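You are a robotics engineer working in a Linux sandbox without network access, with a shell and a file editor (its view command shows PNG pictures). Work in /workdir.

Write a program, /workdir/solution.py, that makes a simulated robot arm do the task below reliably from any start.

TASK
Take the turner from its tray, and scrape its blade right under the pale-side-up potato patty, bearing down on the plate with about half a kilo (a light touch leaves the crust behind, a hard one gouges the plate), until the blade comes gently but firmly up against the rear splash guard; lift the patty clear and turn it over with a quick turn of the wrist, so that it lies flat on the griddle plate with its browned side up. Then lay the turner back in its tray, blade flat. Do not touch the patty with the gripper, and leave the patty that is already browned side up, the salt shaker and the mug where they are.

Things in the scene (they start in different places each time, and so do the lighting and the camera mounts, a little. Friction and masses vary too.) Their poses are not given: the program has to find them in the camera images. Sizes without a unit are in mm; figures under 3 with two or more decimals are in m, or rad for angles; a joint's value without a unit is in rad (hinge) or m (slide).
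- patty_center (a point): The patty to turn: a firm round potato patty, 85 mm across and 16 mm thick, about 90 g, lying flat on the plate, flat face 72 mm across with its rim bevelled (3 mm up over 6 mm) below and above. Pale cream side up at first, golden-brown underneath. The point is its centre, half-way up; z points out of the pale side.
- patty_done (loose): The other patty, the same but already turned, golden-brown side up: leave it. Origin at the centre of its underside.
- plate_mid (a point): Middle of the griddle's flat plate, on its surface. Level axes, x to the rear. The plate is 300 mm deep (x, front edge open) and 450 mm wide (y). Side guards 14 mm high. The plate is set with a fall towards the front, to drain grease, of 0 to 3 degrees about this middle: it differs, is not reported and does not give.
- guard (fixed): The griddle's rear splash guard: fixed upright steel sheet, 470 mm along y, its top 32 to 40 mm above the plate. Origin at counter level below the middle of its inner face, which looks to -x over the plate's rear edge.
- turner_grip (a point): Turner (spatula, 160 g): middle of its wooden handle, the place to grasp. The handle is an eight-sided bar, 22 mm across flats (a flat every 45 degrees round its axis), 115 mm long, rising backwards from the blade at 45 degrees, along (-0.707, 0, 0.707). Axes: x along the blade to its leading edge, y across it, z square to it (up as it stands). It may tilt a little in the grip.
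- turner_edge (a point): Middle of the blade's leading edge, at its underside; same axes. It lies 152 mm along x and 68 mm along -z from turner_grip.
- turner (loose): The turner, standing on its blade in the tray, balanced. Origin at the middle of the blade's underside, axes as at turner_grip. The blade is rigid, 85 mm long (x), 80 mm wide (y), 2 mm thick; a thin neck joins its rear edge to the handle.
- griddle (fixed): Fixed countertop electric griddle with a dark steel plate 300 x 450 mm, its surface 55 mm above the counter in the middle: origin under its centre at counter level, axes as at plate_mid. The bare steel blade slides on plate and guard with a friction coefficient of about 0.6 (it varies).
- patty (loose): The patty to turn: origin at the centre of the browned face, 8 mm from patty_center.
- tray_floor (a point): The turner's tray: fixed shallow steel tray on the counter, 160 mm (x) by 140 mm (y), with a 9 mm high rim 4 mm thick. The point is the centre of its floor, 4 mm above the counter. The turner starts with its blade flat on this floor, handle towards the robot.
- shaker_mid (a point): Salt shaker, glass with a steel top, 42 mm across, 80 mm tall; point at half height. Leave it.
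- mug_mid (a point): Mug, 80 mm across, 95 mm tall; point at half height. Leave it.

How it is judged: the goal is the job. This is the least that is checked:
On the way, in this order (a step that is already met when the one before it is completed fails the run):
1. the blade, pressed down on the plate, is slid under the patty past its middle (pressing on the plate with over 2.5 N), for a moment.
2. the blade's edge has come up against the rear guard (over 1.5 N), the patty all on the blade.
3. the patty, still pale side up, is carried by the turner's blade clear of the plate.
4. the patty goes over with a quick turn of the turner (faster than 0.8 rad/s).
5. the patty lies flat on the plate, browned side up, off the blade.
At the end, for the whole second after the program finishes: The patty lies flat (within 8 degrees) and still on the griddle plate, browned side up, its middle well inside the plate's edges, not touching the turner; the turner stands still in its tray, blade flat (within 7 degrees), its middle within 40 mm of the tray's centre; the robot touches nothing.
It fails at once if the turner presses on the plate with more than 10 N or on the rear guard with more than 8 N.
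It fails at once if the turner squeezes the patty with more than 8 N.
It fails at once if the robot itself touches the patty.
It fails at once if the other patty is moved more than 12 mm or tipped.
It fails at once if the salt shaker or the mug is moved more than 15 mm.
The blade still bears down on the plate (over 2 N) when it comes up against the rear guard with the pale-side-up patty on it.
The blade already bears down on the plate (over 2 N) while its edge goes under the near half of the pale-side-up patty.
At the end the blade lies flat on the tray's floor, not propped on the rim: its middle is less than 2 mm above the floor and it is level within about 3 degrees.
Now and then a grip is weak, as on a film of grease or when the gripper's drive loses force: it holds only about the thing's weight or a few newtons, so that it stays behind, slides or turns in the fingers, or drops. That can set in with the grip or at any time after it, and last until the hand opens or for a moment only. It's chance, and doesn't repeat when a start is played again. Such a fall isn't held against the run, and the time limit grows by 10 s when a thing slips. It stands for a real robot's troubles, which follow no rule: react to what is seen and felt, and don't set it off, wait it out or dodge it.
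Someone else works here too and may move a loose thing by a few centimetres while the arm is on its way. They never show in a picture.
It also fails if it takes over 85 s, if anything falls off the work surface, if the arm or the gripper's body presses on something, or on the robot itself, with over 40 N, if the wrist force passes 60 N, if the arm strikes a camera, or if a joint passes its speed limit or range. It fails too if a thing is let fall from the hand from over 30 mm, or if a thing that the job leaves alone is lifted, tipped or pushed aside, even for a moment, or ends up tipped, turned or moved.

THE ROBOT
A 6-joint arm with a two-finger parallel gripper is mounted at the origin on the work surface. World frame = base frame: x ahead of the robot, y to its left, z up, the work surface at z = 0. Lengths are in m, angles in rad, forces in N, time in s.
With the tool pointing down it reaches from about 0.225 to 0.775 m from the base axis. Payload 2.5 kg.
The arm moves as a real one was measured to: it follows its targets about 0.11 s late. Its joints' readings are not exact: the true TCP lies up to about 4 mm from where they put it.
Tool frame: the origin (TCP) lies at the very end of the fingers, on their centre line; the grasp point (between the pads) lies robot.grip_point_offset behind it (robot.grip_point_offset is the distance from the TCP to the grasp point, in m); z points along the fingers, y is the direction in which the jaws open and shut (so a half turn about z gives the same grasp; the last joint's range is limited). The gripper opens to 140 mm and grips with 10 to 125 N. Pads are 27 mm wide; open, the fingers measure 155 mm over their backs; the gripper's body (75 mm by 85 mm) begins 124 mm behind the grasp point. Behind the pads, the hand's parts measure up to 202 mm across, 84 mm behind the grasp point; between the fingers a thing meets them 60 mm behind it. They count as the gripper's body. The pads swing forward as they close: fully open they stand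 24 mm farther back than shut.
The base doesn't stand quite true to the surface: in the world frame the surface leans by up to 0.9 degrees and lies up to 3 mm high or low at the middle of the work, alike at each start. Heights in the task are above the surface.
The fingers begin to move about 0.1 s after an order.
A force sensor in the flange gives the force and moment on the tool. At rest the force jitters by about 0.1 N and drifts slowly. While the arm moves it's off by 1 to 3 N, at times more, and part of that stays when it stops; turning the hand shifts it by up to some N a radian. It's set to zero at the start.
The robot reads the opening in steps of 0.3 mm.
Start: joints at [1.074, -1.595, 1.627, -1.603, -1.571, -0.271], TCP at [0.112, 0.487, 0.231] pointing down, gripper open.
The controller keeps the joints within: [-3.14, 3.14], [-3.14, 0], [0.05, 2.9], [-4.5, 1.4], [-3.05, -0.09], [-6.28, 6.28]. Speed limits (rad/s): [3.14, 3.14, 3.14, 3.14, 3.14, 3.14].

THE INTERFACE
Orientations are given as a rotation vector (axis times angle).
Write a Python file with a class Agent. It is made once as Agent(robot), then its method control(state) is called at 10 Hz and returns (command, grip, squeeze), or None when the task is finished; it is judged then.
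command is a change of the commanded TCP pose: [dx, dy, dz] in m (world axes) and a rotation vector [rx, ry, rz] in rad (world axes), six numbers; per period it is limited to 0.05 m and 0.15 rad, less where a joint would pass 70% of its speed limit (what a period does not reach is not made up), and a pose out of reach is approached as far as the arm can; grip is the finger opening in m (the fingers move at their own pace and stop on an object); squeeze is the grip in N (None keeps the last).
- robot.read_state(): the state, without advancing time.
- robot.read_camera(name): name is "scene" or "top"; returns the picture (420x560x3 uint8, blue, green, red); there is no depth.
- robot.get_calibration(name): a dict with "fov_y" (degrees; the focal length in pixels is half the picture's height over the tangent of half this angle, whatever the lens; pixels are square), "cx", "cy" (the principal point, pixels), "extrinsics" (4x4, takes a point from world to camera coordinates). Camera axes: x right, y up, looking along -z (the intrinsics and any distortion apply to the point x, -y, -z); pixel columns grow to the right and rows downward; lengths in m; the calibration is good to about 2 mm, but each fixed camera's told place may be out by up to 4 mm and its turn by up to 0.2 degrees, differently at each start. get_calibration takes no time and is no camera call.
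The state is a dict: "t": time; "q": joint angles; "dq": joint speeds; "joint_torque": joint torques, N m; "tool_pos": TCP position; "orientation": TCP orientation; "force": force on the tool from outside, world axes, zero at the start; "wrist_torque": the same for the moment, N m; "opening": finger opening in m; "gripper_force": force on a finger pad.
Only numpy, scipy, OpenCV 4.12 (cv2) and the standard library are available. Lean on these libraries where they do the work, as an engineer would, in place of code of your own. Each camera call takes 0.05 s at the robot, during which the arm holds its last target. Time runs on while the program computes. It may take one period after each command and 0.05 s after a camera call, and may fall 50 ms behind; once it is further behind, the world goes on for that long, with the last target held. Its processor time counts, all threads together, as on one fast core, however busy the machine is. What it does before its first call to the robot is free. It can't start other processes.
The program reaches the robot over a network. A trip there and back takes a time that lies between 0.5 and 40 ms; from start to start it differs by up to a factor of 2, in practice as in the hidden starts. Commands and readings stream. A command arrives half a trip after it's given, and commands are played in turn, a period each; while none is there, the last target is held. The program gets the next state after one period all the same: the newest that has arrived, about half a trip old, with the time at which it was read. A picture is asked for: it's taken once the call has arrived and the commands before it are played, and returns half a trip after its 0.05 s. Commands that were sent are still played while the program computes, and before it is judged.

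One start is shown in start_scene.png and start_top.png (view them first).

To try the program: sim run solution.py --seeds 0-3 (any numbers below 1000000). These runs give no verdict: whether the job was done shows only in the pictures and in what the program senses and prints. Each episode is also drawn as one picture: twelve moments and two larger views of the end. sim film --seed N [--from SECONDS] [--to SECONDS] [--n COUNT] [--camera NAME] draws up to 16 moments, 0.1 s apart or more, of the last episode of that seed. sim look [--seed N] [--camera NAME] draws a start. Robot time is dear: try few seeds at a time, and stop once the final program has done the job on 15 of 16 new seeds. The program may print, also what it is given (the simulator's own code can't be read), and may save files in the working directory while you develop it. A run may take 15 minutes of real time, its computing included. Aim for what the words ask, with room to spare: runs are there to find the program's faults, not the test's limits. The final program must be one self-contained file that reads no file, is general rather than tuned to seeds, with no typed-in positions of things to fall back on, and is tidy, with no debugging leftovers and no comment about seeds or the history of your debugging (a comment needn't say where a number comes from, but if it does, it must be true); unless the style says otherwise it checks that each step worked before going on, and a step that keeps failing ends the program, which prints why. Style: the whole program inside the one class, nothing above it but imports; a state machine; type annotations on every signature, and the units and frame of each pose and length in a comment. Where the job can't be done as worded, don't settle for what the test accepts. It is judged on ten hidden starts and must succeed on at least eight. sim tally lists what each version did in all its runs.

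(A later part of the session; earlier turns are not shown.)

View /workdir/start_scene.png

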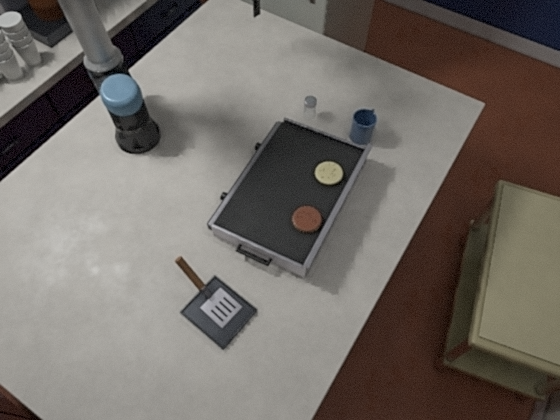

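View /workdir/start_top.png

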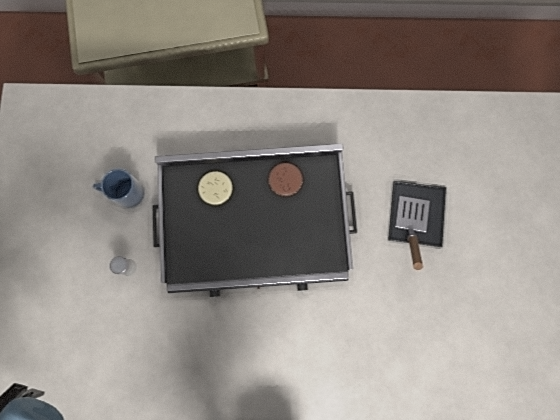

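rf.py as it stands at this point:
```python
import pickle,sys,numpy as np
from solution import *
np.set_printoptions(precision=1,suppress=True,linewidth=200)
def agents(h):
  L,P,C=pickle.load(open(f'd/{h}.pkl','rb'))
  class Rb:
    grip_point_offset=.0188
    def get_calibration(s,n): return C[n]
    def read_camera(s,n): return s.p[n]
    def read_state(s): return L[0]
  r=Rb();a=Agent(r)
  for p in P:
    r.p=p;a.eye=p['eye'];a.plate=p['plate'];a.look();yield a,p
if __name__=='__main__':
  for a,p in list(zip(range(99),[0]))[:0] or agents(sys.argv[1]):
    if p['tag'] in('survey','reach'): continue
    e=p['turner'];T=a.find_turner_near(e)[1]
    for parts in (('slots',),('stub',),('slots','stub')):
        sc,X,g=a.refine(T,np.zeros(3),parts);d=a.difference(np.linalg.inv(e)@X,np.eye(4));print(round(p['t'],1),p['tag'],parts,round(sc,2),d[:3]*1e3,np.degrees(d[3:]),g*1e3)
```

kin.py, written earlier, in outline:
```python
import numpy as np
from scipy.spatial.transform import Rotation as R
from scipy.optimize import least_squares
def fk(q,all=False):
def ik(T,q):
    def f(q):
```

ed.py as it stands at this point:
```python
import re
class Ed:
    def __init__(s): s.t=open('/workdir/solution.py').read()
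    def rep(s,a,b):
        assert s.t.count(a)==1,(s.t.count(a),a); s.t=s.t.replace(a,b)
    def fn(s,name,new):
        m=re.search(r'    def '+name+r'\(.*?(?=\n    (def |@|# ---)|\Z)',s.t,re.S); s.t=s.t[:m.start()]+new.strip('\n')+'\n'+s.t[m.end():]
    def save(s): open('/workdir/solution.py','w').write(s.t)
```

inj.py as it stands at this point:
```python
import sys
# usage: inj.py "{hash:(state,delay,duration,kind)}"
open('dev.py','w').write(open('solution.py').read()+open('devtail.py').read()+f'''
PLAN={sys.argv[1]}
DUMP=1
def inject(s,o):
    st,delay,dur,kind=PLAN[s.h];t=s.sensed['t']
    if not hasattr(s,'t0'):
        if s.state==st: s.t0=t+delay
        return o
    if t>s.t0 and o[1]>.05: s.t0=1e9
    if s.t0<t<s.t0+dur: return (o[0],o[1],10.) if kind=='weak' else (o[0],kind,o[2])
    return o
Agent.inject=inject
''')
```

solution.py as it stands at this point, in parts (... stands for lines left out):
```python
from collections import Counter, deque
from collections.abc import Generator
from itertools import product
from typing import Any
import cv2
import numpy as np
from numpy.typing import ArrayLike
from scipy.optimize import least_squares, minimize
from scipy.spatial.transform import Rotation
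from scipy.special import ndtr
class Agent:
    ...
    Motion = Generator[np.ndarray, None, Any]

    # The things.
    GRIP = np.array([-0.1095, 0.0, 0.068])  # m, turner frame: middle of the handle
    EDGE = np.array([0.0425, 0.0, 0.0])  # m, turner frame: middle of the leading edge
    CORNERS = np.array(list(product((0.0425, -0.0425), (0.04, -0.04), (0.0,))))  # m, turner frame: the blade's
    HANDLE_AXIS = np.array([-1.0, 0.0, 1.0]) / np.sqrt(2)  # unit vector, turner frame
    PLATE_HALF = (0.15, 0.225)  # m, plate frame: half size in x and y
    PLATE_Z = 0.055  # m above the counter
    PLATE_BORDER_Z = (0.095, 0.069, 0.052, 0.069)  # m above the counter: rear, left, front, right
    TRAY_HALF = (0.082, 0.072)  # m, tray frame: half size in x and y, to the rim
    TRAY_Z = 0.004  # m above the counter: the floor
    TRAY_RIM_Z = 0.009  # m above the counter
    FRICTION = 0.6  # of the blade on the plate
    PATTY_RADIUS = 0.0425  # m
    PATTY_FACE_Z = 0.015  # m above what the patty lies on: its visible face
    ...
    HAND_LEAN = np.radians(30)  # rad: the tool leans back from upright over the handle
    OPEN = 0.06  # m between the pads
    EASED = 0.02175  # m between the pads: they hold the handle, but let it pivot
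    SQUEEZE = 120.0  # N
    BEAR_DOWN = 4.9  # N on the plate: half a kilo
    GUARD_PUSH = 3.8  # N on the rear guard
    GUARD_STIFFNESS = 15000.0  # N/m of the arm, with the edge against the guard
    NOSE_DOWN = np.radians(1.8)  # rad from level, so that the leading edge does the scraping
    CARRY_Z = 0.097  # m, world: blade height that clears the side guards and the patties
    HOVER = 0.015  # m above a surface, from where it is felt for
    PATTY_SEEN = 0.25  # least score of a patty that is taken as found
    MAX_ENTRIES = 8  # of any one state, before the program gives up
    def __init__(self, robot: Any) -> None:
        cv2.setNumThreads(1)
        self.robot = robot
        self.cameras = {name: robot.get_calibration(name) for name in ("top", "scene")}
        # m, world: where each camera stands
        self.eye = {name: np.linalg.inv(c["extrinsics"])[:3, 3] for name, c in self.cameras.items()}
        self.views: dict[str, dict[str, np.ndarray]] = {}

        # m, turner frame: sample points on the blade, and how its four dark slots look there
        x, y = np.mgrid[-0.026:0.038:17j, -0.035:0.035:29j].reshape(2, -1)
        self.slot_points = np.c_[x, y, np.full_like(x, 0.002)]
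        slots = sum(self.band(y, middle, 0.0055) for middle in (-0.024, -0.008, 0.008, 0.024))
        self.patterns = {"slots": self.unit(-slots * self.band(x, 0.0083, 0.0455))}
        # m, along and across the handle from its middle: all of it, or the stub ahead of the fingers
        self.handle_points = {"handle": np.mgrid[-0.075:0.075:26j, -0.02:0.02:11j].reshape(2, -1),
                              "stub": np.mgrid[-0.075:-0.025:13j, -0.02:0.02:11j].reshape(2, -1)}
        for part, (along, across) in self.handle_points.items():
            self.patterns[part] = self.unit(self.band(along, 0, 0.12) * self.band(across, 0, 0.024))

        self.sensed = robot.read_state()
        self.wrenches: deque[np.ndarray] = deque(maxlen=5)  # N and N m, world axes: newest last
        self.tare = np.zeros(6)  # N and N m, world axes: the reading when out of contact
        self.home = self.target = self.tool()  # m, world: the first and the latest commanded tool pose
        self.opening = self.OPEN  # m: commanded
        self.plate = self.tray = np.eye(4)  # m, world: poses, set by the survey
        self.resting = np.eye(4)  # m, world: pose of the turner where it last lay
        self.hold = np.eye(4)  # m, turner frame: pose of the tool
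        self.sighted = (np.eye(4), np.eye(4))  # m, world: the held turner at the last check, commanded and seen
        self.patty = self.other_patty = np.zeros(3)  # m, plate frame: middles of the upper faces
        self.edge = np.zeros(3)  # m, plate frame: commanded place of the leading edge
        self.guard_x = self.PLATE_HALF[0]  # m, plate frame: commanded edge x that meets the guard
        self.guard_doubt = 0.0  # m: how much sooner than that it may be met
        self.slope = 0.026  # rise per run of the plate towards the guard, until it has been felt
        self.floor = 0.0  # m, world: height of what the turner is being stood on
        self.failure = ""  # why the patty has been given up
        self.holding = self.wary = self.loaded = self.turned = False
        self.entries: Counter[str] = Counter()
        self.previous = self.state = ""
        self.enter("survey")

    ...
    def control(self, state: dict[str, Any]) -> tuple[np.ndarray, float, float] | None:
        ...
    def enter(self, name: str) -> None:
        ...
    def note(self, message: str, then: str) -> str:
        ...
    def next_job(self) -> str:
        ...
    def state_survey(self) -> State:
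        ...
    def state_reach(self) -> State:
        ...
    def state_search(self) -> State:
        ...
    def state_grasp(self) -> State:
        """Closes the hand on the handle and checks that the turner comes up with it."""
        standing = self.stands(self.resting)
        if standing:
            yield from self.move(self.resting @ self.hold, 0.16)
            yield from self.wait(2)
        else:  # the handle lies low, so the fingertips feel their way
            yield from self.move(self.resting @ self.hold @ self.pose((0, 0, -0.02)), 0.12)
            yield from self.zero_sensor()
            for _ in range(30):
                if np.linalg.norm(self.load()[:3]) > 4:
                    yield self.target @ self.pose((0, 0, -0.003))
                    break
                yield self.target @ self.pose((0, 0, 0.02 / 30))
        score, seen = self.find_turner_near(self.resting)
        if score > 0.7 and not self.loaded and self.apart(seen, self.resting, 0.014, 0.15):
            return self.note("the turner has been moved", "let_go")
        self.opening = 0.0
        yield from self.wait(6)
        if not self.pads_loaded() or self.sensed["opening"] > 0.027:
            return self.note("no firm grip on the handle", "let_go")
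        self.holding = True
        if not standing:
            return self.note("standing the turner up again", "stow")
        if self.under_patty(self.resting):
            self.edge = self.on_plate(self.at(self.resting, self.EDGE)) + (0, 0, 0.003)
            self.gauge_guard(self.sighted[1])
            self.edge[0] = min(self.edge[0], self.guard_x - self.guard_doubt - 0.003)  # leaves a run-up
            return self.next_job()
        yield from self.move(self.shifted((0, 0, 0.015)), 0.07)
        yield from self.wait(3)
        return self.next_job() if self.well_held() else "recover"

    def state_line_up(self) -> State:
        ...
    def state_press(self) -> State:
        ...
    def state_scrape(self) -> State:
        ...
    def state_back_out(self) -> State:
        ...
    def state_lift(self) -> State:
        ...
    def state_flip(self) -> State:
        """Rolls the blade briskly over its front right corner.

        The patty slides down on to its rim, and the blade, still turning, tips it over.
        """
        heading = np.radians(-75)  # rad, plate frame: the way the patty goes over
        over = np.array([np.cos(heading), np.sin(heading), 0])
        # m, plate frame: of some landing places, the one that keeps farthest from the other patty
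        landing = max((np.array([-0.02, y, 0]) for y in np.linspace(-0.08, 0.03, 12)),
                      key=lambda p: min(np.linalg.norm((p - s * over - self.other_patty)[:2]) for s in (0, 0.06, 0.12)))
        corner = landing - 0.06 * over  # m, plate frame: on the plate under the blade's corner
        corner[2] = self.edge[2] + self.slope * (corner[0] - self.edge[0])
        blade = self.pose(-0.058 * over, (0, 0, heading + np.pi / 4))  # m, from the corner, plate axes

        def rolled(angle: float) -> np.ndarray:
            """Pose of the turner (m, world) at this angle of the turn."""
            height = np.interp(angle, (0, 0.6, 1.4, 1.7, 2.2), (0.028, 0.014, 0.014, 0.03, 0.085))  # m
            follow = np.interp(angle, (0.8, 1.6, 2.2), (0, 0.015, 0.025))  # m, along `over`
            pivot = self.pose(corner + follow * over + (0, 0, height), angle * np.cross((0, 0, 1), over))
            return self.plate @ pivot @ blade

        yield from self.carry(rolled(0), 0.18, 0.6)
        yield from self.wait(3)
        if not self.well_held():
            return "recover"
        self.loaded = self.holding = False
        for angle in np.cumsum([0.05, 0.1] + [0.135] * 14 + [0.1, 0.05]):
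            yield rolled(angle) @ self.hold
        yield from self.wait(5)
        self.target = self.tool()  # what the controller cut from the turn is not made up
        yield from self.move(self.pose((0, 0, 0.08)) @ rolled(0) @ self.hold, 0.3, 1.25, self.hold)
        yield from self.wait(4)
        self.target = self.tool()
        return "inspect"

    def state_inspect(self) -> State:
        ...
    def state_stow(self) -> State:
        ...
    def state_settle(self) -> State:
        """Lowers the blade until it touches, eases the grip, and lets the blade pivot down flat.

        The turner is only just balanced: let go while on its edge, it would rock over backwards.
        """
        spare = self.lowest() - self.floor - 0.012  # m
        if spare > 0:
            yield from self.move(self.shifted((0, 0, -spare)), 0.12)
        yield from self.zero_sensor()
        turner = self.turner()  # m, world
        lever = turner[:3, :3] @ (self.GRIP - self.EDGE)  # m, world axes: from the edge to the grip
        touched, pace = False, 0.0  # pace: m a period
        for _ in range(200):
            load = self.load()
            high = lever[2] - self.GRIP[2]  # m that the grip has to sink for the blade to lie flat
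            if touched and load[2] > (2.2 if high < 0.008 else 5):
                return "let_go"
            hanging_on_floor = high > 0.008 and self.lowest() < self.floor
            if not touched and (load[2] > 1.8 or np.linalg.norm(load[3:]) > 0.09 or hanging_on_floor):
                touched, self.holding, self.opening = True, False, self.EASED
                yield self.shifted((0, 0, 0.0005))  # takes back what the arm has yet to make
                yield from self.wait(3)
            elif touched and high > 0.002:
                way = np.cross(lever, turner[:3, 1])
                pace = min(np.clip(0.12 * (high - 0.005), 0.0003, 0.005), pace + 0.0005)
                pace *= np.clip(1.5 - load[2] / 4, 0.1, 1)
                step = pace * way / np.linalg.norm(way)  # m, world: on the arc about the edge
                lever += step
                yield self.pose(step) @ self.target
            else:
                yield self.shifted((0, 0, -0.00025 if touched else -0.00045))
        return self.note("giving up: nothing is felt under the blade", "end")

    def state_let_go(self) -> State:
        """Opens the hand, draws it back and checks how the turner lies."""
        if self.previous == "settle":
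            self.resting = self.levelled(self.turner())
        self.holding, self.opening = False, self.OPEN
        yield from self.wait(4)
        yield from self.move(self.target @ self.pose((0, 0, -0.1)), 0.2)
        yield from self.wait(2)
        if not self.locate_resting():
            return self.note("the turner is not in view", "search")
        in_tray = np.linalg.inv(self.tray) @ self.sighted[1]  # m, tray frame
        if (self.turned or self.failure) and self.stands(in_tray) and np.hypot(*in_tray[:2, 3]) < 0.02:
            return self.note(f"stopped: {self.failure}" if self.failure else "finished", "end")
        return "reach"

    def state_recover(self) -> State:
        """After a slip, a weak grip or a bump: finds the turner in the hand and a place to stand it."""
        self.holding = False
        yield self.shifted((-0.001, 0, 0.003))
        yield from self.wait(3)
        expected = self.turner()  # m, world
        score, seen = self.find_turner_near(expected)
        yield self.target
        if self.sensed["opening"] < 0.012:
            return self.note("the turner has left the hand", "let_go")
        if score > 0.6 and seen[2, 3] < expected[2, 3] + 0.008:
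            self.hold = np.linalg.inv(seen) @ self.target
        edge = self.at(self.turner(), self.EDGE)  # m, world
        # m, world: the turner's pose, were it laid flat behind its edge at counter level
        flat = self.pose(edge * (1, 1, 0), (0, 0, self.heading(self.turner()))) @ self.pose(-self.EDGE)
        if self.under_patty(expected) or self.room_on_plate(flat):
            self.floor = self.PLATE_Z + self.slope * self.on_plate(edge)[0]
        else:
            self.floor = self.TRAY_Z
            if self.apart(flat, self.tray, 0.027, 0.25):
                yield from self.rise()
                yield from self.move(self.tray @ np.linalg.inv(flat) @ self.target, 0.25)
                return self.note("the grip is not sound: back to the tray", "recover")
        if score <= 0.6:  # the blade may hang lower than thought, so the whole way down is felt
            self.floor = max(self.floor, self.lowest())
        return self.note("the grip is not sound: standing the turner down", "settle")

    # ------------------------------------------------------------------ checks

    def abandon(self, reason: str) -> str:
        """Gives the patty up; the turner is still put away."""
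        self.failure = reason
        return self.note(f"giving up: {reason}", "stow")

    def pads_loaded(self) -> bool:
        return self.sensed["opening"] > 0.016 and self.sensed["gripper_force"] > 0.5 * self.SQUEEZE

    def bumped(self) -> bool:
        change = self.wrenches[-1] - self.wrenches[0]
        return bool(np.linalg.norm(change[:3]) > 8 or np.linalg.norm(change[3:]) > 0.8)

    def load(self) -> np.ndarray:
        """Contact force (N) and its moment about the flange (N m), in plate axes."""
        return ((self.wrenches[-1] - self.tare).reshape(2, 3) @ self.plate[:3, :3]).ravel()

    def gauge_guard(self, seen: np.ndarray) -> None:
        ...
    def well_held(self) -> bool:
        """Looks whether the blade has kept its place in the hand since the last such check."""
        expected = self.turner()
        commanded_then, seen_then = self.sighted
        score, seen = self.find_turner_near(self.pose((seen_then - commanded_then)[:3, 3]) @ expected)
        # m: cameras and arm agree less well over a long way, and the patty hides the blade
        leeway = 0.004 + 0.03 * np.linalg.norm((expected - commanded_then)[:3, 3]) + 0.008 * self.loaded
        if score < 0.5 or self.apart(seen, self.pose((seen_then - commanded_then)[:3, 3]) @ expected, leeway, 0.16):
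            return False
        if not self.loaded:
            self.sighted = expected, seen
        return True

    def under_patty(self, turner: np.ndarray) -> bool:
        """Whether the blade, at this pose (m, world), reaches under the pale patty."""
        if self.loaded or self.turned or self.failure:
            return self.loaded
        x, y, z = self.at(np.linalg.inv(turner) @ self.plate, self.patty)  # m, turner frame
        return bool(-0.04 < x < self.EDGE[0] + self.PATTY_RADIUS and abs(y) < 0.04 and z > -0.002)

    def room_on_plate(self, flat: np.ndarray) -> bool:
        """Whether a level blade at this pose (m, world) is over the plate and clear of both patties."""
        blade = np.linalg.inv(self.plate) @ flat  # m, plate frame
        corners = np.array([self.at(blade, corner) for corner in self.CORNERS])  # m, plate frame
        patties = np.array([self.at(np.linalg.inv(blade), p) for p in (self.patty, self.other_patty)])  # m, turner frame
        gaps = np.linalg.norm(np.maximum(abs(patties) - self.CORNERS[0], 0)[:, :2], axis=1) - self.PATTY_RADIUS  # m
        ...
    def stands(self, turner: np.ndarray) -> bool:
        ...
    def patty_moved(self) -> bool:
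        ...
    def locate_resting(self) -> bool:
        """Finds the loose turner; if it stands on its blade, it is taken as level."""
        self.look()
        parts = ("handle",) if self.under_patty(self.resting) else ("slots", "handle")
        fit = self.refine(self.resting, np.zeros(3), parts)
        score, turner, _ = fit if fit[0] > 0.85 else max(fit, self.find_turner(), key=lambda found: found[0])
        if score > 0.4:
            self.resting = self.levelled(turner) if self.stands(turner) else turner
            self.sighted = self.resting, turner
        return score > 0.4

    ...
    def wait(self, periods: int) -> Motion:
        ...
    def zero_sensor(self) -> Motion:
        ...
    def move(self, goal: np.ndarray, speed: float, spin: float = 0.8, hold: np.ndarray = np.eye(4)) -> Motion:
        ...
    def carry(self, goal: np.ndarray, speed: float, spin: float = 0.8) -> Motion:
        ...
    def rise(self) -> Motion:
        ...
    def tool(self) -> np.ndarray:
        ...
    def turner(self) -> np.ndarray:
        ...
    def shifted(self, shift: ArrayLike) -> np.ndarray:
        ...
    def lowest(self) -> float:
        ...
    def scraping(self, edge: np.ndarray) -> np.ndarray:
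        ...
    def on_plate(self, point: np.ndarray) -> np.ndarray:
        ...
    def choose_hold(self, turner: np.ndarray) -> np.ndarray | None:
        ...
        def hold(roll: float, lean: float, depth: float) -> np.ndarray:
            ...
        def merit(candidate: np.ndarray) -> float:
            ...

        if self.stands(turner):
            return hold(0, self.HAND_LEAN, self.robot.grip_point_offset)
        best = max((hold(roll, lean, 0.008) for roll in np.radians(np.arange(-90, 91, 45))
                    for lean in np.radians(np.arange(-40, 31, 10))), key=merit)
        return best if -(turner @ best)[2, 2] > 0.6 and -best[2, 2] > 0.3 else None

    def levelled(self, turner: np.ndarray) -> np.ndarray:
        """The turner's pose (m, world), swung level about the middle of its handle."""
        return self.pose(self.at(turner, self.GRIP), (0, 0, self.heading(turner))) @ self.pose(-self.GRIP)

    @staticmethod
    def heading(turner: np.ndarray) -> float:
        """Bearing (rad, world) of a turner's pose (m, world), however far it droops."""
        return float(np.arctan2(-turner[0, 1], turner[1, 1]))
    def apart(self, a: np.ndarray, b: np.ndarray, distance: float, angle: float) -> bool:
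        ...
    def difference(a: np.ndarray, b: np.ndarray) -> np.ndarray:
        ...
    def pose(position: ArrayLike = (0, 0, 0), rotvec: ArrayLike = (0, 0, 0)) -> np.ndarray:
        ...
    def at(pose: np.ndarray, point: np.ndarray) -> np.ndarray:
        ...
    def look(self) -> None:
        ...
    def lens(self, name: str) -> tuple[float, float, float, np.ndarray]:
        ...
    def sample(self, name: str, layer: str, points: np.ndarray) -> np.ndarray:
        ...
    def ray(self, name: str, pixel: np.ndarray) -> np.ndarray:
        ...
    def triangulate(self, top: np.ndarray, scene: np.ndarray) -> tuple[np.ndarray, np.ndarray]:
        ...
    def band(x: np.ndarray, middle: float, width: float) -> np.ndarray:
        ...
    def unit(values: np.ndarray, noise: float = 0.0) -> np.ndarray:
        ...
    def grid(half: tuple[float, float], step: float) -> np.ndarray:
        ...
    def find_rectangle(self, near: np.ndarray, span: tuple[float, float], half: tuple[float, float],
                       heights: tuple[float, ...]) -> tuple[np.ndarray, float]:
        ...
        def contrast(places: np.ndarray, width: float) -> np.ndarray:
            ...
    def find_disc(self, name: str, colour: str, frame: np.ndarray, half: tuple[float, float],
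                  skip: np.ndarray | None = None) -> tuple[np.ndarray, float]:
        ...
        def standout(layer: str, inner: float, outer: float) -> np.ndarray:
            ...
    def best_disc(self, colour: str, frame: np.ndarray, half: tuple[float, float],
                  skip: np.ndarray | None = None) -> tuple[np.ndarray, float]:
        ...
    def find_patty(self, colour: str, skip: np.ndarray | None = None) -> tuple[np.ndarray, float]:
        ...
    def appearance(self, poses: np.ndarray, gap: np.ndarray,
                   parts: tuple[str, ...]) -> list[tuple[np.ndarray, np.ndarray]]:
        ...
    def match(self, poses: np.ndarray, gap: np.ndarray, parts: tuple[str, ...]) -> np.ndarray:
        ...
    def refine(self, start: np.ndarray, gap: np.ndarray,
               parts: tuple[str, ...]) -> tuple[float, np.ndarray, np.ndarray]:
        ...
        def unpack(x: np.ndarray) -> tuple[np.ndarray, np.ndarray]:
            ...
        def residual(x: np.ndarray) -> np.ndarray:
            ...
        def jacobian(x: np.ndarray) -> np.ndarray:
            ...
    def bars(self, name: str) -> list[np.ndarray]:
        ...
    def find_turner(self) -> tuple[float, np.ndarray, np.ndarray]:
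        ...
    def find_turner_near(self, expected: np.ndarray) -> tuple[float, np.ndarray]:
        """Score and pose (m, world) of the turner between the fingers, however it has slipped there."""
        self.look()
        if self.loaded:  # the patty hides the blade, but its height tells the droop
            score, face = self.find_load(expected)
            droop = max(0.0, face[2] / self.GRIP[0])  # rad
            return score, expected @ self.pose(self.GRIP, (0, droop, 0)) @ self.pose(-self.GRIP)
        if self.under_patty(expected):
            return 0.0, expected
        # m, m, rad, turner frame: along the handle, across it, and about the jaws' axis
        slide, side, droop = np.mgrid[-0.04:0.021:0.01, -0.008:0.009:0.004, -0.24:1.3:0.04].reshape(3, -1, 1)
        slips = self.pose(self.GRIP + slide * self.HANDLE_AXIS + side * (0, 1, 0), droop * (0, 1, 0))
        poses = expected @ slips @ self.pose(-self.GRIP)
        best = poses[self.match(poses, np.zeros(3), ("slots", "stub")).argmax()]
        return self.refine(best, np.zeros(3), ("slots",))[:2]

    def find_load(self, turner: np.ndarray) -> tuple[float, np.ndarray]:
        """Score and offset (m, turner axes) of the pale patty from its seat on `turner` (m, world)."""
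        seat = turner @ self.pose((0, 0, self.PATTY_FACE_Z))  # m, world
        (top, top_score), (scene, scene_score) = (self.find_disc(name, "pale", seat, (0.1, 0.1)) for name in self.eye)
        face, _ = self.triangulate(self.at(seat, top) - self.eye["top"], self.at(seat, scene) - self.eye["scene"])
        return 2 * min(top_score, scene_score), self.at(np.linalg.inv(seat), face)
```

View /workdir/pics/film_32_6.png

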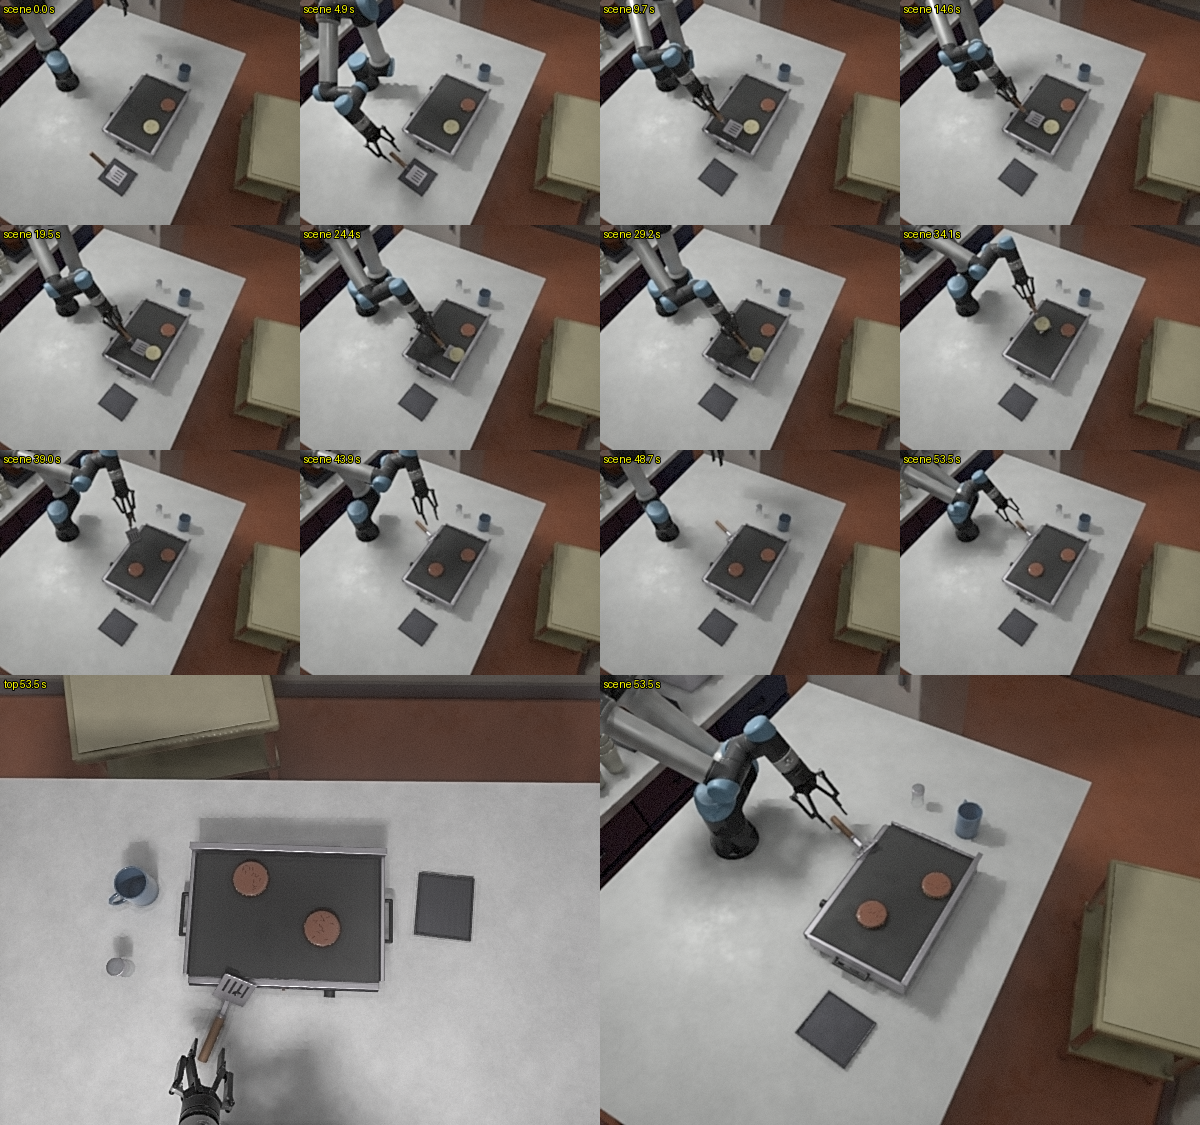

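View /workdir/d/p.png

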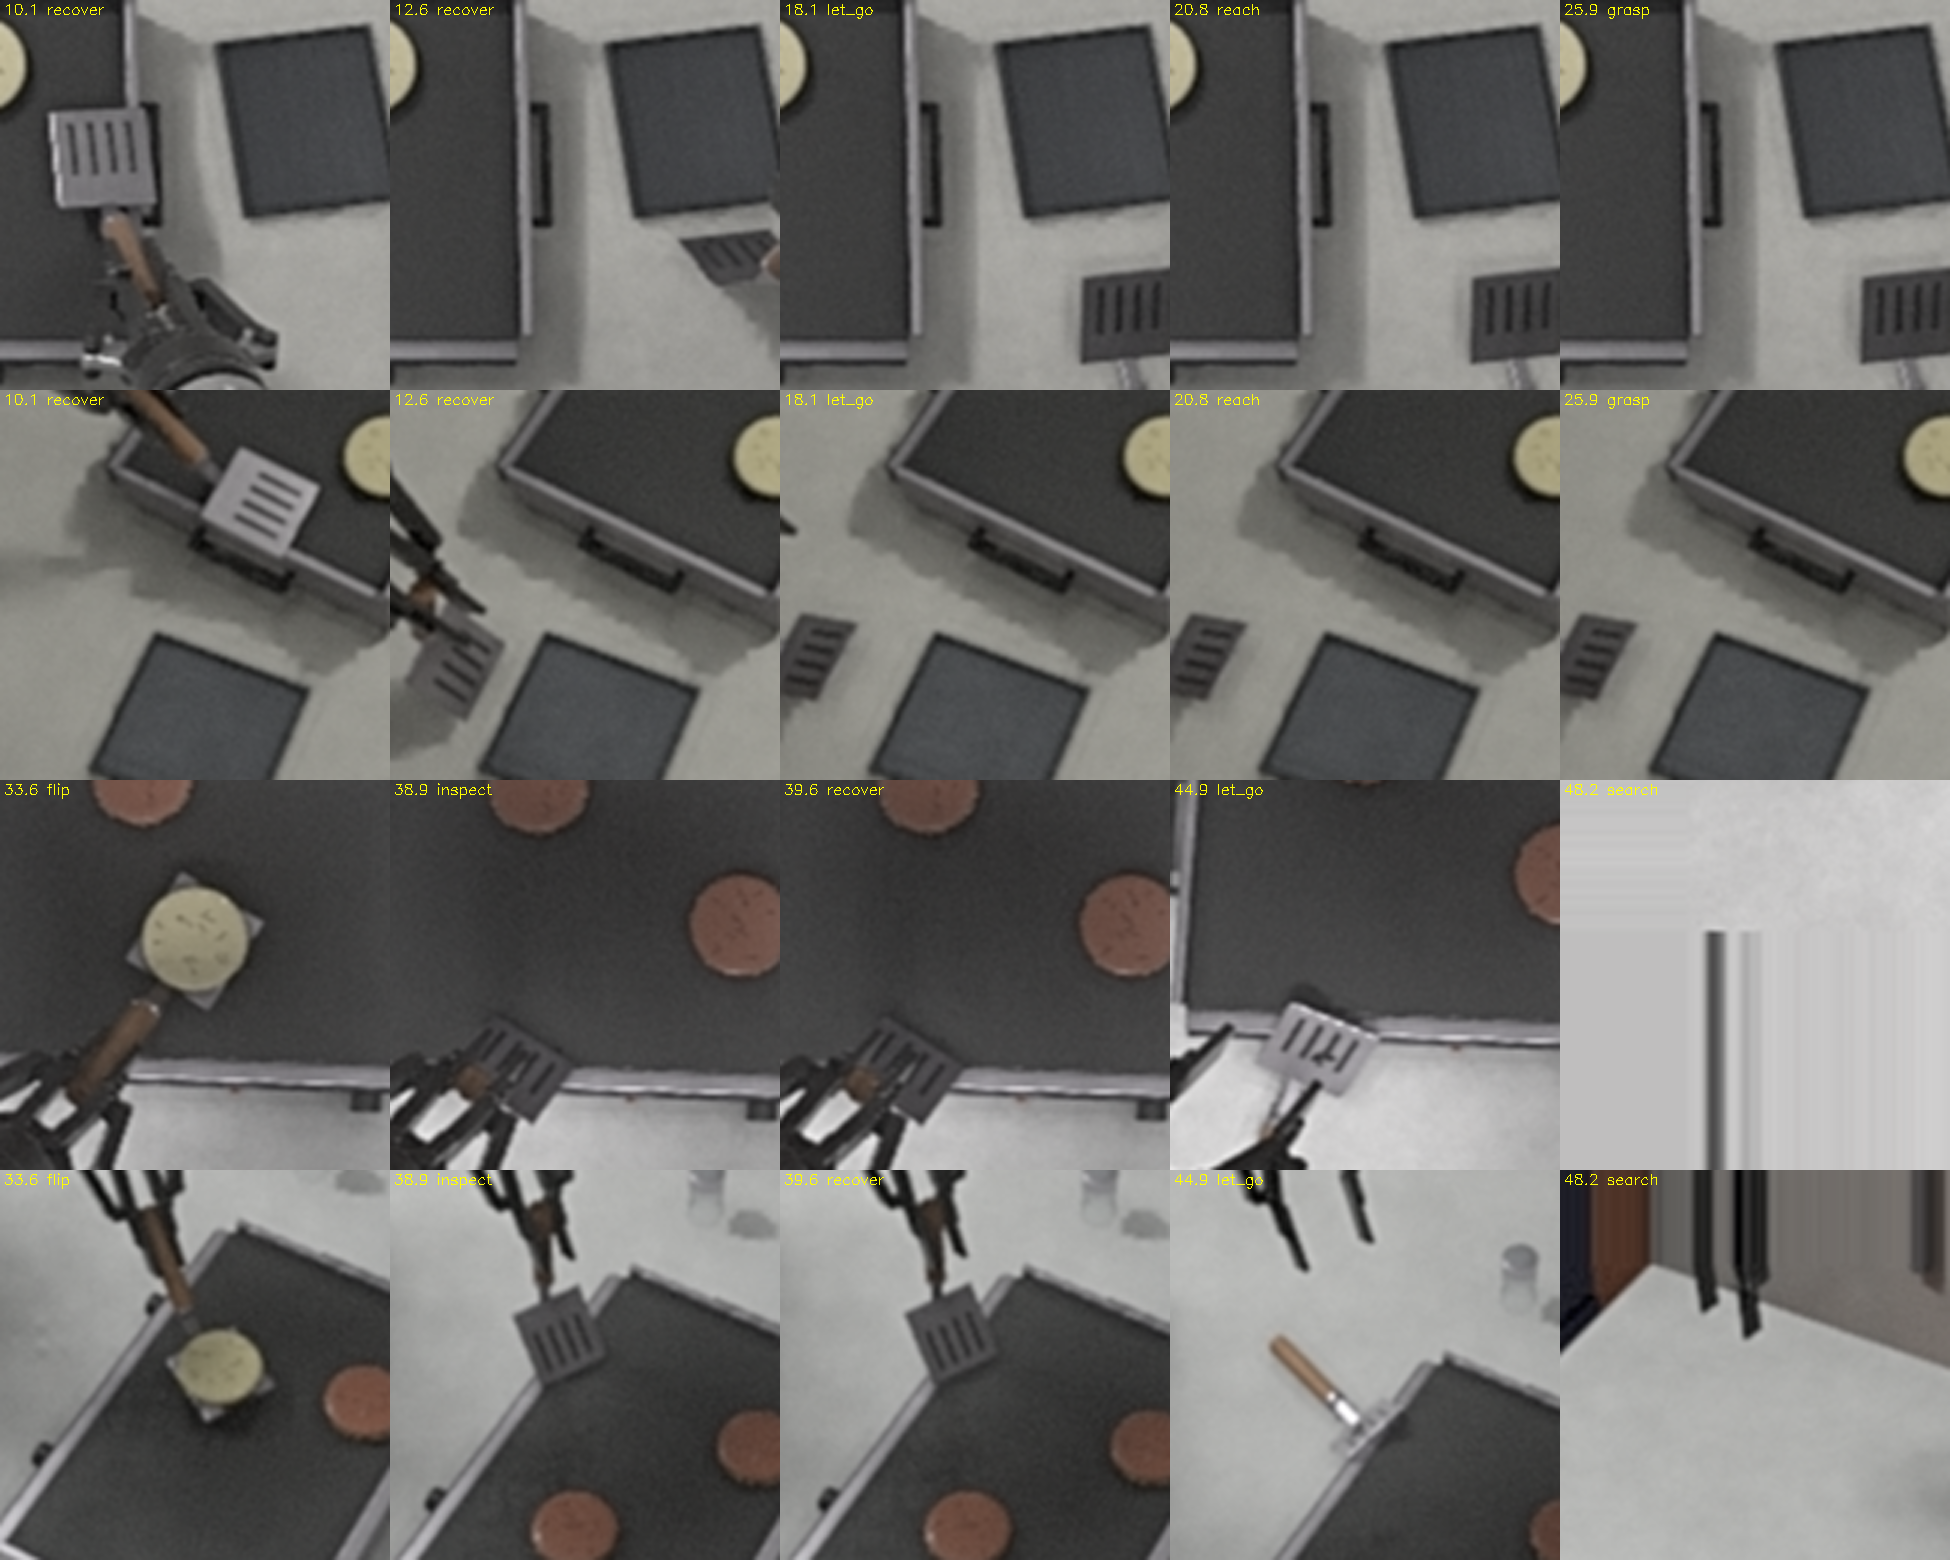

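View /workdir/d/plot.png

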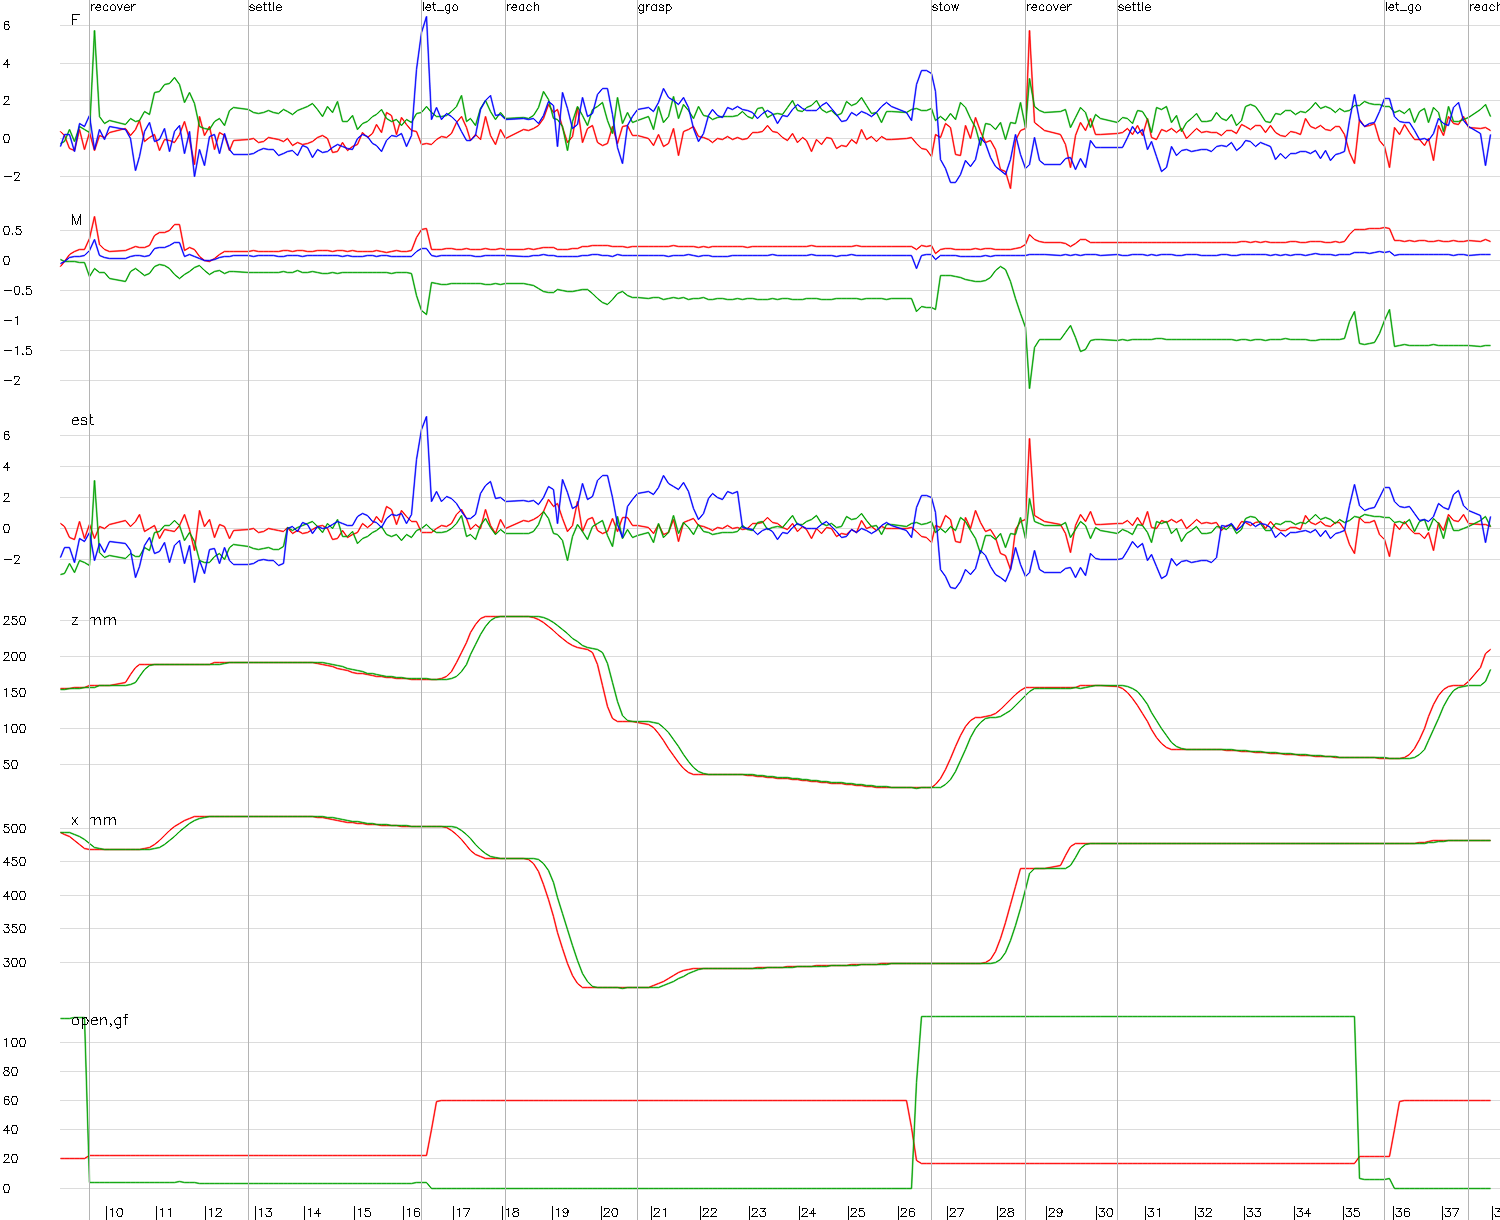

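```bash
cd /workdir; cp d/5e35.pkl d/dangA.pkl; cp d/693c.pkl d/dangB.pkl; cat > t3.py <<'E'
from rf import *
import kin
np.set_printoptions(precision=2)
for h,ts in (('dangA',(38.9,39.6)),('dangB',(12.6,))):
  for a,p in agents(h):
    if round(p['t'],1) in ts:
        e=p['turner']
        sl,sd,dr=np.mgrid[-0.05:0.021:0.004,-0.02:0.021:0.003,-0.24:1.5:0.02].reshape(3,-1,1)
        P=e@a.pose(a.GRIP+sd*(0,1,0),dr*(0,1,0))@a.pose(-a.GRIP+sl*a.HANDLE_AXIS)
        S=np.array([s@q for s,q in a.appearance(P,np.zeros(3),('slots','stub'))]).T
        for k in (S[:,0],S[:,2],S[:,0]+S[:,2]): i=k.argmax();print(h,S[i],sl[i]*1e3,sd[i]*1e3,np.degrees(dr[i]))
        sc,T,g=a.refine(P[i],np.zeros(3),('slots',));print('  ',sc,Rotation.from_matrix(T[:3,:3]).as_euler('xyz',True),(a.at(T,a.GRIP)-a.at(e,a.GRIP))*1e3)
    if p['tag']=='search':
        a.turned=True;a.locate_resting();T=a.resting@a.choose_hold(a.resting)@a.pose((0,0,-.1));print(a.resting,T)
        q,c=kin.ik(T,np.array([.5,-1.6,1.9,-2,-1.57,-1.5]));print(q,c,np.array([o[:3,3] for o in kin.fk(q,1)]))
E
python3 t3.py
```

```text
dangA [ 0.57 -0.24  0.41  0.25] [-26.] [4.] [58.44]
dangA [ 0.05 -0.33  0.93  0.56] [14.] [-5.] [55.]
dangA [ 0.52 -0.37  0.9   0.55] [-6.] [1.] [59.59]
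   0.758710693838429 [  5.71  58.32 -26.83] [-6.95 -1.39 -8.69]
dangA [ 0.55 -0.23  0.17  0.14] [-34.] [4.] [57.3]
dangA [ 0.14 -0.33  0.93  0.59] [14.] [-5.] [55.]
dangA [ 0.52 -0.35  0.9   0.58] [-6.] [1.] [59.59]
   0.7614396974062323 [  6.92  58.16 -25.  ] [-7.88 -2.83 -9.13]
[[ 0.59  0.35 -0.73  0.4 ]
 [-0.45  0.89  0.06  0.15]
 [ 0.67  0.29  0.68  0.04]
 [ 0.    0.    0.    1.  ]] [[ 0.8  -0.35  0.48  0.23]
 [-0.44 -0.89  0.09  0.2 ]
 [ 0.4  -0.29 -0.87  0.1 ]
 [ 0.    0.    0.    1.  ]]
[ 0.33 -2.59  2.69 -2.18 -1.64 -0.82] 2.4577638940478472e-33 [[ 0.    0.    0.16]
 [-0.34 -0.12  0.38]
 [ 0.03  0.01  0.35]
 [-0.02  0.14  0.35]
 [ 0.07  0.16  0.4 ]
 [ 0.23  0.2   0.1 ]]
dangB [ 0.49 -0.26 -0.1  -0.22] [-18.] [4.] [55.]
dangB [ 0.22  0.03  0.7  -0.15] [-42.] [4.] [56.15]
dangB [ 0.31 -0.03  0.67 -0.21] [-38.] [4.] [56.15]
   0.5963498708177362 [ 6.19 58.53  8.35] [-35.96  -7.04 -33.06]
```

```bash
cd /workdir; python3 - <<'E'
from ed import *
e=Ed()
a=e.t.index("        # m, m, rad, turner frame: along the handle, across");b=e.t.index("    def find_load")
e.t=e.t[:a]+'''        # m, m, rad, turner frame: slips along the handle, along the jaws' axis and about it
        small = np.mgrid[-0.008:0.009:0.004, -0.008:0.009:0.004, -0.09:0.1:0.03]
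        large = np.mgrid[-0.048:0.017:0.008, -0.012:0.013:0.003, -0.3:1.2:0.03]
        for slide, side, droop in (small.reshape(3, -1, 1), large.reshape(3, -1, 1)):
            poses = (expected @ self.pose(self.GRIP + side * (0, 1, 0), droop * (0, 1, 0))
                     @ self.pose(slide * self.HANDLE_AXIS - self.GRIP))
            best = poses[self.match(poses, np.zeros(3), ("slots",)).argmax()]
            score, seen, _ = self.refine(best, np.zeros(3), ("slots",))
            if score > 0.85:
                break
        return score, seen

'''+e.t[b:]
e.rep("if score < 0.5 or self.apart","if score < 0.4 or self.apart")
e.rep('> 0.016 and','> 0.012 and')
e.rep("self.pose((0, 0, 0.08)) @ rolled(0)","self.pose((0, 0, 0.12)) @ rolled(0)")
e.fn('bumped','''
    def bumped(self) -> bool:
        return bool(np.linalg.norm((self.wrenches[-1] - self.wrenches[0])[:3]) > 9)
''')
e.rep('''    def levelled(self, turner: np.ndarray) -> np.ndarray:
        """The turner's pose (m, world), swung level about the middle of its handle."""
        return self.pose(self.at(turner, self.GRIP), (0, 0, self.heading(turner))) @ self.pose(-self.GRIP)''','''    def swung(self, turner: np.ndarray, droop: float) -> np.ndarray:
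        """The turner's pose (m, world), swung about the grip to `droop` (rad) below level."""
        grip = self.pose(self.at(turner, self.GRIP), (0, 0, self.heading(turner)))  # m, world
        return grip @ self.pose(rotvec=(0, droop, 0)) @ self.pose(-self.GRIP)''')
e.rep("self.levelled(self.turner())","self.swung(self.turner(), 0)");e.rep("self.levelled(turner)","self.swung(turner, 0)")
e.rep("    PLATE_HALF =","    DANGLE = np.radians(58)  # rad that the blade droops when the handle turns freely between the pads\n    PLATE_HALF =")
e.rep("    HOVER =","    DANGLE_Z = 0.26  # m, world: tool height at which a dangling blade clears them too\n    HOVER =")
e.fn('state_recover','''
    def state_recover(self) -> State:
        """After a slip, a weak grip or a bump: finds the turner in the hand and a place to stand it."""
        self.holding = False
        yield self.shifted((-0.001, 0, 0.003))
        yield from self.wait(3)
        expected = self.turner()  # m, world
        hidden = self.under_patty(expected)
        score, seen = self.find_turner_near(expected)
        if self.sensed["opening"] < 0.012:
            return self.note("the turner has left the hand", "let_go")
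        if score < 0.55:
            seen = expected if hidden else self.swung(expected, self.DANGLE)
        self.hold = np.linalg.inv(seen) @ self.target
        edge = self.at(seen, self.EDGE)  # m, world
        # m, world: the turner's pose, were it laid flat behind its edge at counter level
        flat = self.pose(edge * (1, 1, 0), (0, 0, self.heading(seen))) @ self.pose(-self.EDGE)
        if hidden or self.room_on_plate(flat):
            self.floor = self.PLATE_Z + self.slope * self.on_plate(edge)[0]
        elif not self.apart(flat, self.tray, 0.03, 0.3):
            self.floor = self.TRAY_Z
        else:
            high = self.shifted((0, 0, max(0, self.DANGLE_Z - self.target[2, 3])))  # m, world
            yield from self.move(high, 0.2)
            yield from self.move(self.tray @ np.linalg.inv(flat) @ high, 0.25)
            return self.note("the grip is not sound: back to the tray", "recover")
        return self.note("the grip is not sound: standing the turner down", "settle")
''')
e.rep("elif not self.apart(flat, self.tray, 0.03, 0.3):","elif self.within(flat, self.tray, self.TRAY_HALF):")
e.fn('room_on_plate','''
    def within(self, turner: np.ndarray, frame: np.ndarray, half: tuple[float, float]) -> bool:
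        """Whether the blade (m, world) is over the rectangle of half size `half` (m) in `frame` (m, world)."""
        blade = np.linalg.inv(frame) @ turner
        return all(np.all(abs(self.at(blade, corner)[:2]) < half) for corner in self.CORNERS)

    def room_on_plate(self, turner: np.ndarray) -> bool:
        """Whether a level blade at this pose (m, world) is over the plate and clear of both patties."""
        plate = np.linalg.inv(turner) @ self.plate  # m, turner frame
        patties = np.array([self.at(plate, patty) for patty in (self.patty, self.other_patty)])  # m, turner frame
        gaps = np.linalg.norm(np.maximum(abs(patties) - self.CORNERS[0], 0)[:, :2], axis=1) - self.PATTY_RADIUS  # m
        return self.within(turner, self.plate, self.PLATE_HALF) and bool(gaps.min() > 0.006)
''')
e.rep('''on the arc about the edge
''','''on the arc about the edge
                step[2] += 0.1 * pace * (load[2] - 1)  # keeps the edge lightly on the floor
''')
e.fn('choose_hold','''
    def gripping(self, roll: float, lean: float, depth: float) -> np.ndarray:
        """Pose of the tool (m, turner frame) on the flats `roll` (rad) round the handle.

        It leans back by `lean` (rad), and its fingertips reach `depth` (m) past the handle's axis.
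        """
        pads = self.pose(self.GRIP + 0.008 * self.HANDLE_AXIS, roll * self.HANDLE_AXIS)  # m, turner frame
        return pads @ self.pose(rotvec=(0, -lean, 0)) @ self.pose((0, 0, -depth), (np.pi, 0, 0))

    def choose_hold(self, turner: np.ndarray) -> np.ndarray | None:
        """Pose of the tool (m, turner frame) that grasps a turner lying at `turner` (m, world)."""
        def cramped(hold: np.ndarray) -> float:
            """How far (m) this tool pose (m, turner frame) brings the wrist too near the shoulder."""
            wrist = self.at(turner @ hold, np.array([0, 0, -0.44]))  # m, world, with the hand drawn back
            return max(0.0, 0.38 - np.linalg.norm((wrist - (0, 0, 0.16)) * (1.25, 1.25, 1)))

        def merit(hold: np.ndarray) -> float:
            """High for level jaws and a tool (m, turner frame) that is steep now and once it stands."""
            now = turner @ hold  # m, world
            return min(-now[2, 2], 0.9) - abs(now[2, 1]) - 0.5 * hold[2, 2] - 10 * cramped(hold)

        if self.stands(turner) and not cramped(self.working_hold):
            return self.working_hold
        best = max((self.gripping(roll, lean, 0.011) for roll in np.radians(np.arange(-90, 91, 45))
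                    for lean in np.radians(np.arange(-40, 31, 10))), key=merit)
        return best if -(turner @ best)[2, 2] > 0.6 and -best[2, 2] > 0.3 and cramped(best) < 0.02 else None
''')
e.rep("        self.hold = np.eye(4)  # m, turner frame: pose of the tool","        # m, turner frame: the tool's pose for the job, and its pose at present\n        self.working_hold = self.hold = self.gripping(0, self.HAND_LEAN, robot.grip_point_offset)")
e.rep("standing = self.stands(self.resting)","standing = self.hold is self.working_hold")
e.rep("for _ in range(30):","for _ in range(20):");e.rep("0.02 / 30","0.0007");e.rep("self.pose((0, 0, -0.02)), 0.12)","self.pose((0, 0, -0.014)), 0.14)")
e.save()
E
python3 inj.py "{'693c':('line_up',1.9,99,.0219),'ee8e':('stow',1.0,.6,.0219),'5e35':('flip',3.0,99,.0219)}"; sim run dev.py --seeds 3,6,7
```

```text
seed 3: ran (78.13 s, 1.52 s of it while the program computed)
  peaks (forces smoothed over 0.04 s; joint_speed as a share of its limit): {'wrist_N': 8.57, 'joint_speed': 0.57}
  printed:
      5.7 grasp 0.97 [-0.7 -0.6 -0.6] [-0.2  0.9  0.2]
      7.3 grasp 0.97 [-0.2 -0.7  0. ] [-0.6  0.3  0.1]
      9.9 recover 0.95 [-19.2  -0.8 -23.1] [-0.  11.5 -0.1]
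    12.7 s: the grip is not sound: back to the tray
      13.1 recover 0.67 [-108.2    1.9  -78.1] [ 0.6 53.4 -0.8]
    15.0 s: the grip is not sound: back to the tray
      15.4 recover 0.60 [-0.8 -1.8 -0.1] [-0.3 -6.  -0.4]
    15.4 s: the grip is not sound: standing the turner down
    23.6 s: the turner is not in view
      35.1 grasp 0.97 [-0.7 -1.  -0.4] [-0.3  0.8  0. ]
      36.8 grasp 0.97 [-0.4 -0.5 -0.2] [-0.3  0.4 -0.1]
      39.9 line_up 0.97 [-0.8  1.9 -2.1] [ 0.6  0.1 -0.3]
      45.9 press 0.97 [ 0.7 -0.2  1.1] [-0.3 -0.2 -0.2]
      59.7 lift 1.36 [-1.3 -0.  -2. ] [-0.   1.1  0. ]
      61.8 flip 1.33 [-2.5 -0.  -3.8] [ 0.  2. -0.]
      67.0 inspect 0.96 [-0.3  1.   1.6] [ 1.6 -2.1 -0.1]
      69.6 stow 0.97 [ 1.2 -2.4  0.8] [-0.4 -0.4 -0.1]
    76.7 s: finished
    693c survey@0.0 reach@0.1 grasp@4.2 line_up@7.3 recover@9.5 recover@12.7 recover@15.0 settle@15.4 let_go@21.9 search@23.6 reach@27.7 grasp@33.6 line_up@36.8 press@39.9 scrape@45.9 lift@58.0 flip@59.7 inspect@66.9 stow@67.0 settle@69.6 let_go@75.0 end@76.7
      N 2.8..5.9 dragmax 7.7 past guard 1.0 z0 54.2 z1 58.7 patty [-30.2 -86.7] other [89. 89.] tray [ 1.5 -1.6  5.7]
      wedge 2.1 max 2.2 push [1.6 2.6 1.5 1.3 2.1 2.7 2.5 2.4] Fz [4.9 5.3 5.3 4.9]
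seed 6: ran (61.32 s, 1.17 s of it while the program computed)
  peaks (forces smoothed over 0.04 s; joint_speed as a share of its limit): {'wrist_N': 10.13, 'joint_speed': 0.55}
  printed:
      5.5 grasp 0.95 [-0.9 -0.3 -0.3] [0.5 0.5 0.1]
      7.1 grasp 0.95 [-0.8  0.8 -0.7] [-0.1  0.4 -0. ]
      10.2 line_up 0.96 [-0.6  1.6 -0.4] [0.9 0.2 0.1]
      17.2 press 0.95 [ 0.9 -0.3  0.8] [-0.2 -0.1  0.4]
      31.8 lift 0.96 [-1.4  0.  -2.2] [-0.   1.2  0. ]
      33.8 flip 1.05 [-0.4  0.  -0.7] [-0.   0.4 -0. ]
      39.1 inspect 0.79 [-113.9    0.9  -71.4] [ 2.9 57.4  1.9]
      40.0 recover 0.81 [-116.3    2.3  -72.8] [ 1.9 55.7  2.3]
    43.8 s: the grip is not sound: back to the tray
      44.1 recover 0.79 [ 2.  -0.3  0.9] [-0.3 -4.1 -3.4]
    44.1 s: the grip is not sound: standing the turner down
    59.9 s: finished
    5e35 survey@0.0 reach@0.1 grasp@3.9 line_up@7.1 press@10.2 scrape@17.2 lift@30.1 flip@31.8 inspect@39.0 recover@39.1 recover@43.8 settle@44.1 let_go@58.2 end@59.9
      N 2.9..6.4 dragmax 9.6 past guard 1.0 z0 52.3 z1 54.1 patty [-26.8 -87.2] other [87.2 89.2] tray [ 2.4 -2.2  8.4]
      wedge 1.8 max 2.0 push [2.1 3.4 1.8 1.1 1.7 2.5 2.7 2.4 2.8] Fz [5.3 5.3 5.  5.6]
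seed 7: ran (56.35 s, 1.3 s of it while the program computed)
  peaks (forces smoothed over 0.04 s; joint_speed as a share of its limit): {'wrist_N': 8.86, 'joint_speed': 0.57}
  printed:
      5.4 grasp 0.97 [-0.9 -0.3 -0.7] [ 0.4  1.1 -0. ]
      7.0 grasp 0.97 [-0.5  0.9 -1.1] [-0.6  0.7 -0.2]
      11.0 line_up 0.95 [-0.3  3.  -0.8] [0.7 0.9 0.1]
      18.0 press 0.96 [1.3 0.2 1.4] [1.1 0.  0.2]
      32.3 lift 1.22 [-1.2  0.  -1.9] [ 0.  1. -0.]
      34.2 flip 1.23 [-1.6 -0.  -2.5] [ 0.   1.3 -0. ]
      39.4 inspect 0.95 [-1.3 -0.7 -0.2] [ 1.  -1.  -0.5]
      41.0 recover 0.70 [-100.4    0.2  -68.1] [ 5.3 53.9 -1.2]
    44.4 s: the grip is not sound: back to the tray
      44.8 recover 0.84 [ 2.8  0.6 -4.5] [-4.9 -5.8 -2.8]
    44.8 s: the grip is not sound: standing the turner down
    54.7 s: finished
    ee8e survey@0.0 reach@0.1 grasp@3.9 line_up@7.0 press@11.0 scrape@18.0 lift@30.6 flip@32.3 inspect@39.3 stow@39.4 recover@40.6 recover@44.4 settle@44.8 let_go@53.0 end@54.7
      N 2.9..6.7 dragmax 7.9 past guard 0.9 z0 51.5 z1 56.9 patty [-26.8  21.2] other [  77.5 -101.3] tray [-12.8  -0.5   7.2]
      wedge 1.1 max 1.5 push [1.6 2.4 1.6 1.7 2.4 2.8 2.4 2.4 3.  3. ] Fz [5.3 5.  5.6 5.5]
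seed 3 drawn, picture: /workdir/pics/film_35_3.png
seed 6 drawn, picture: /workdir/pics/film_35_6.png
seed 7 drawn, picture: /workdir/pics/film_35_7.png
3 run
```

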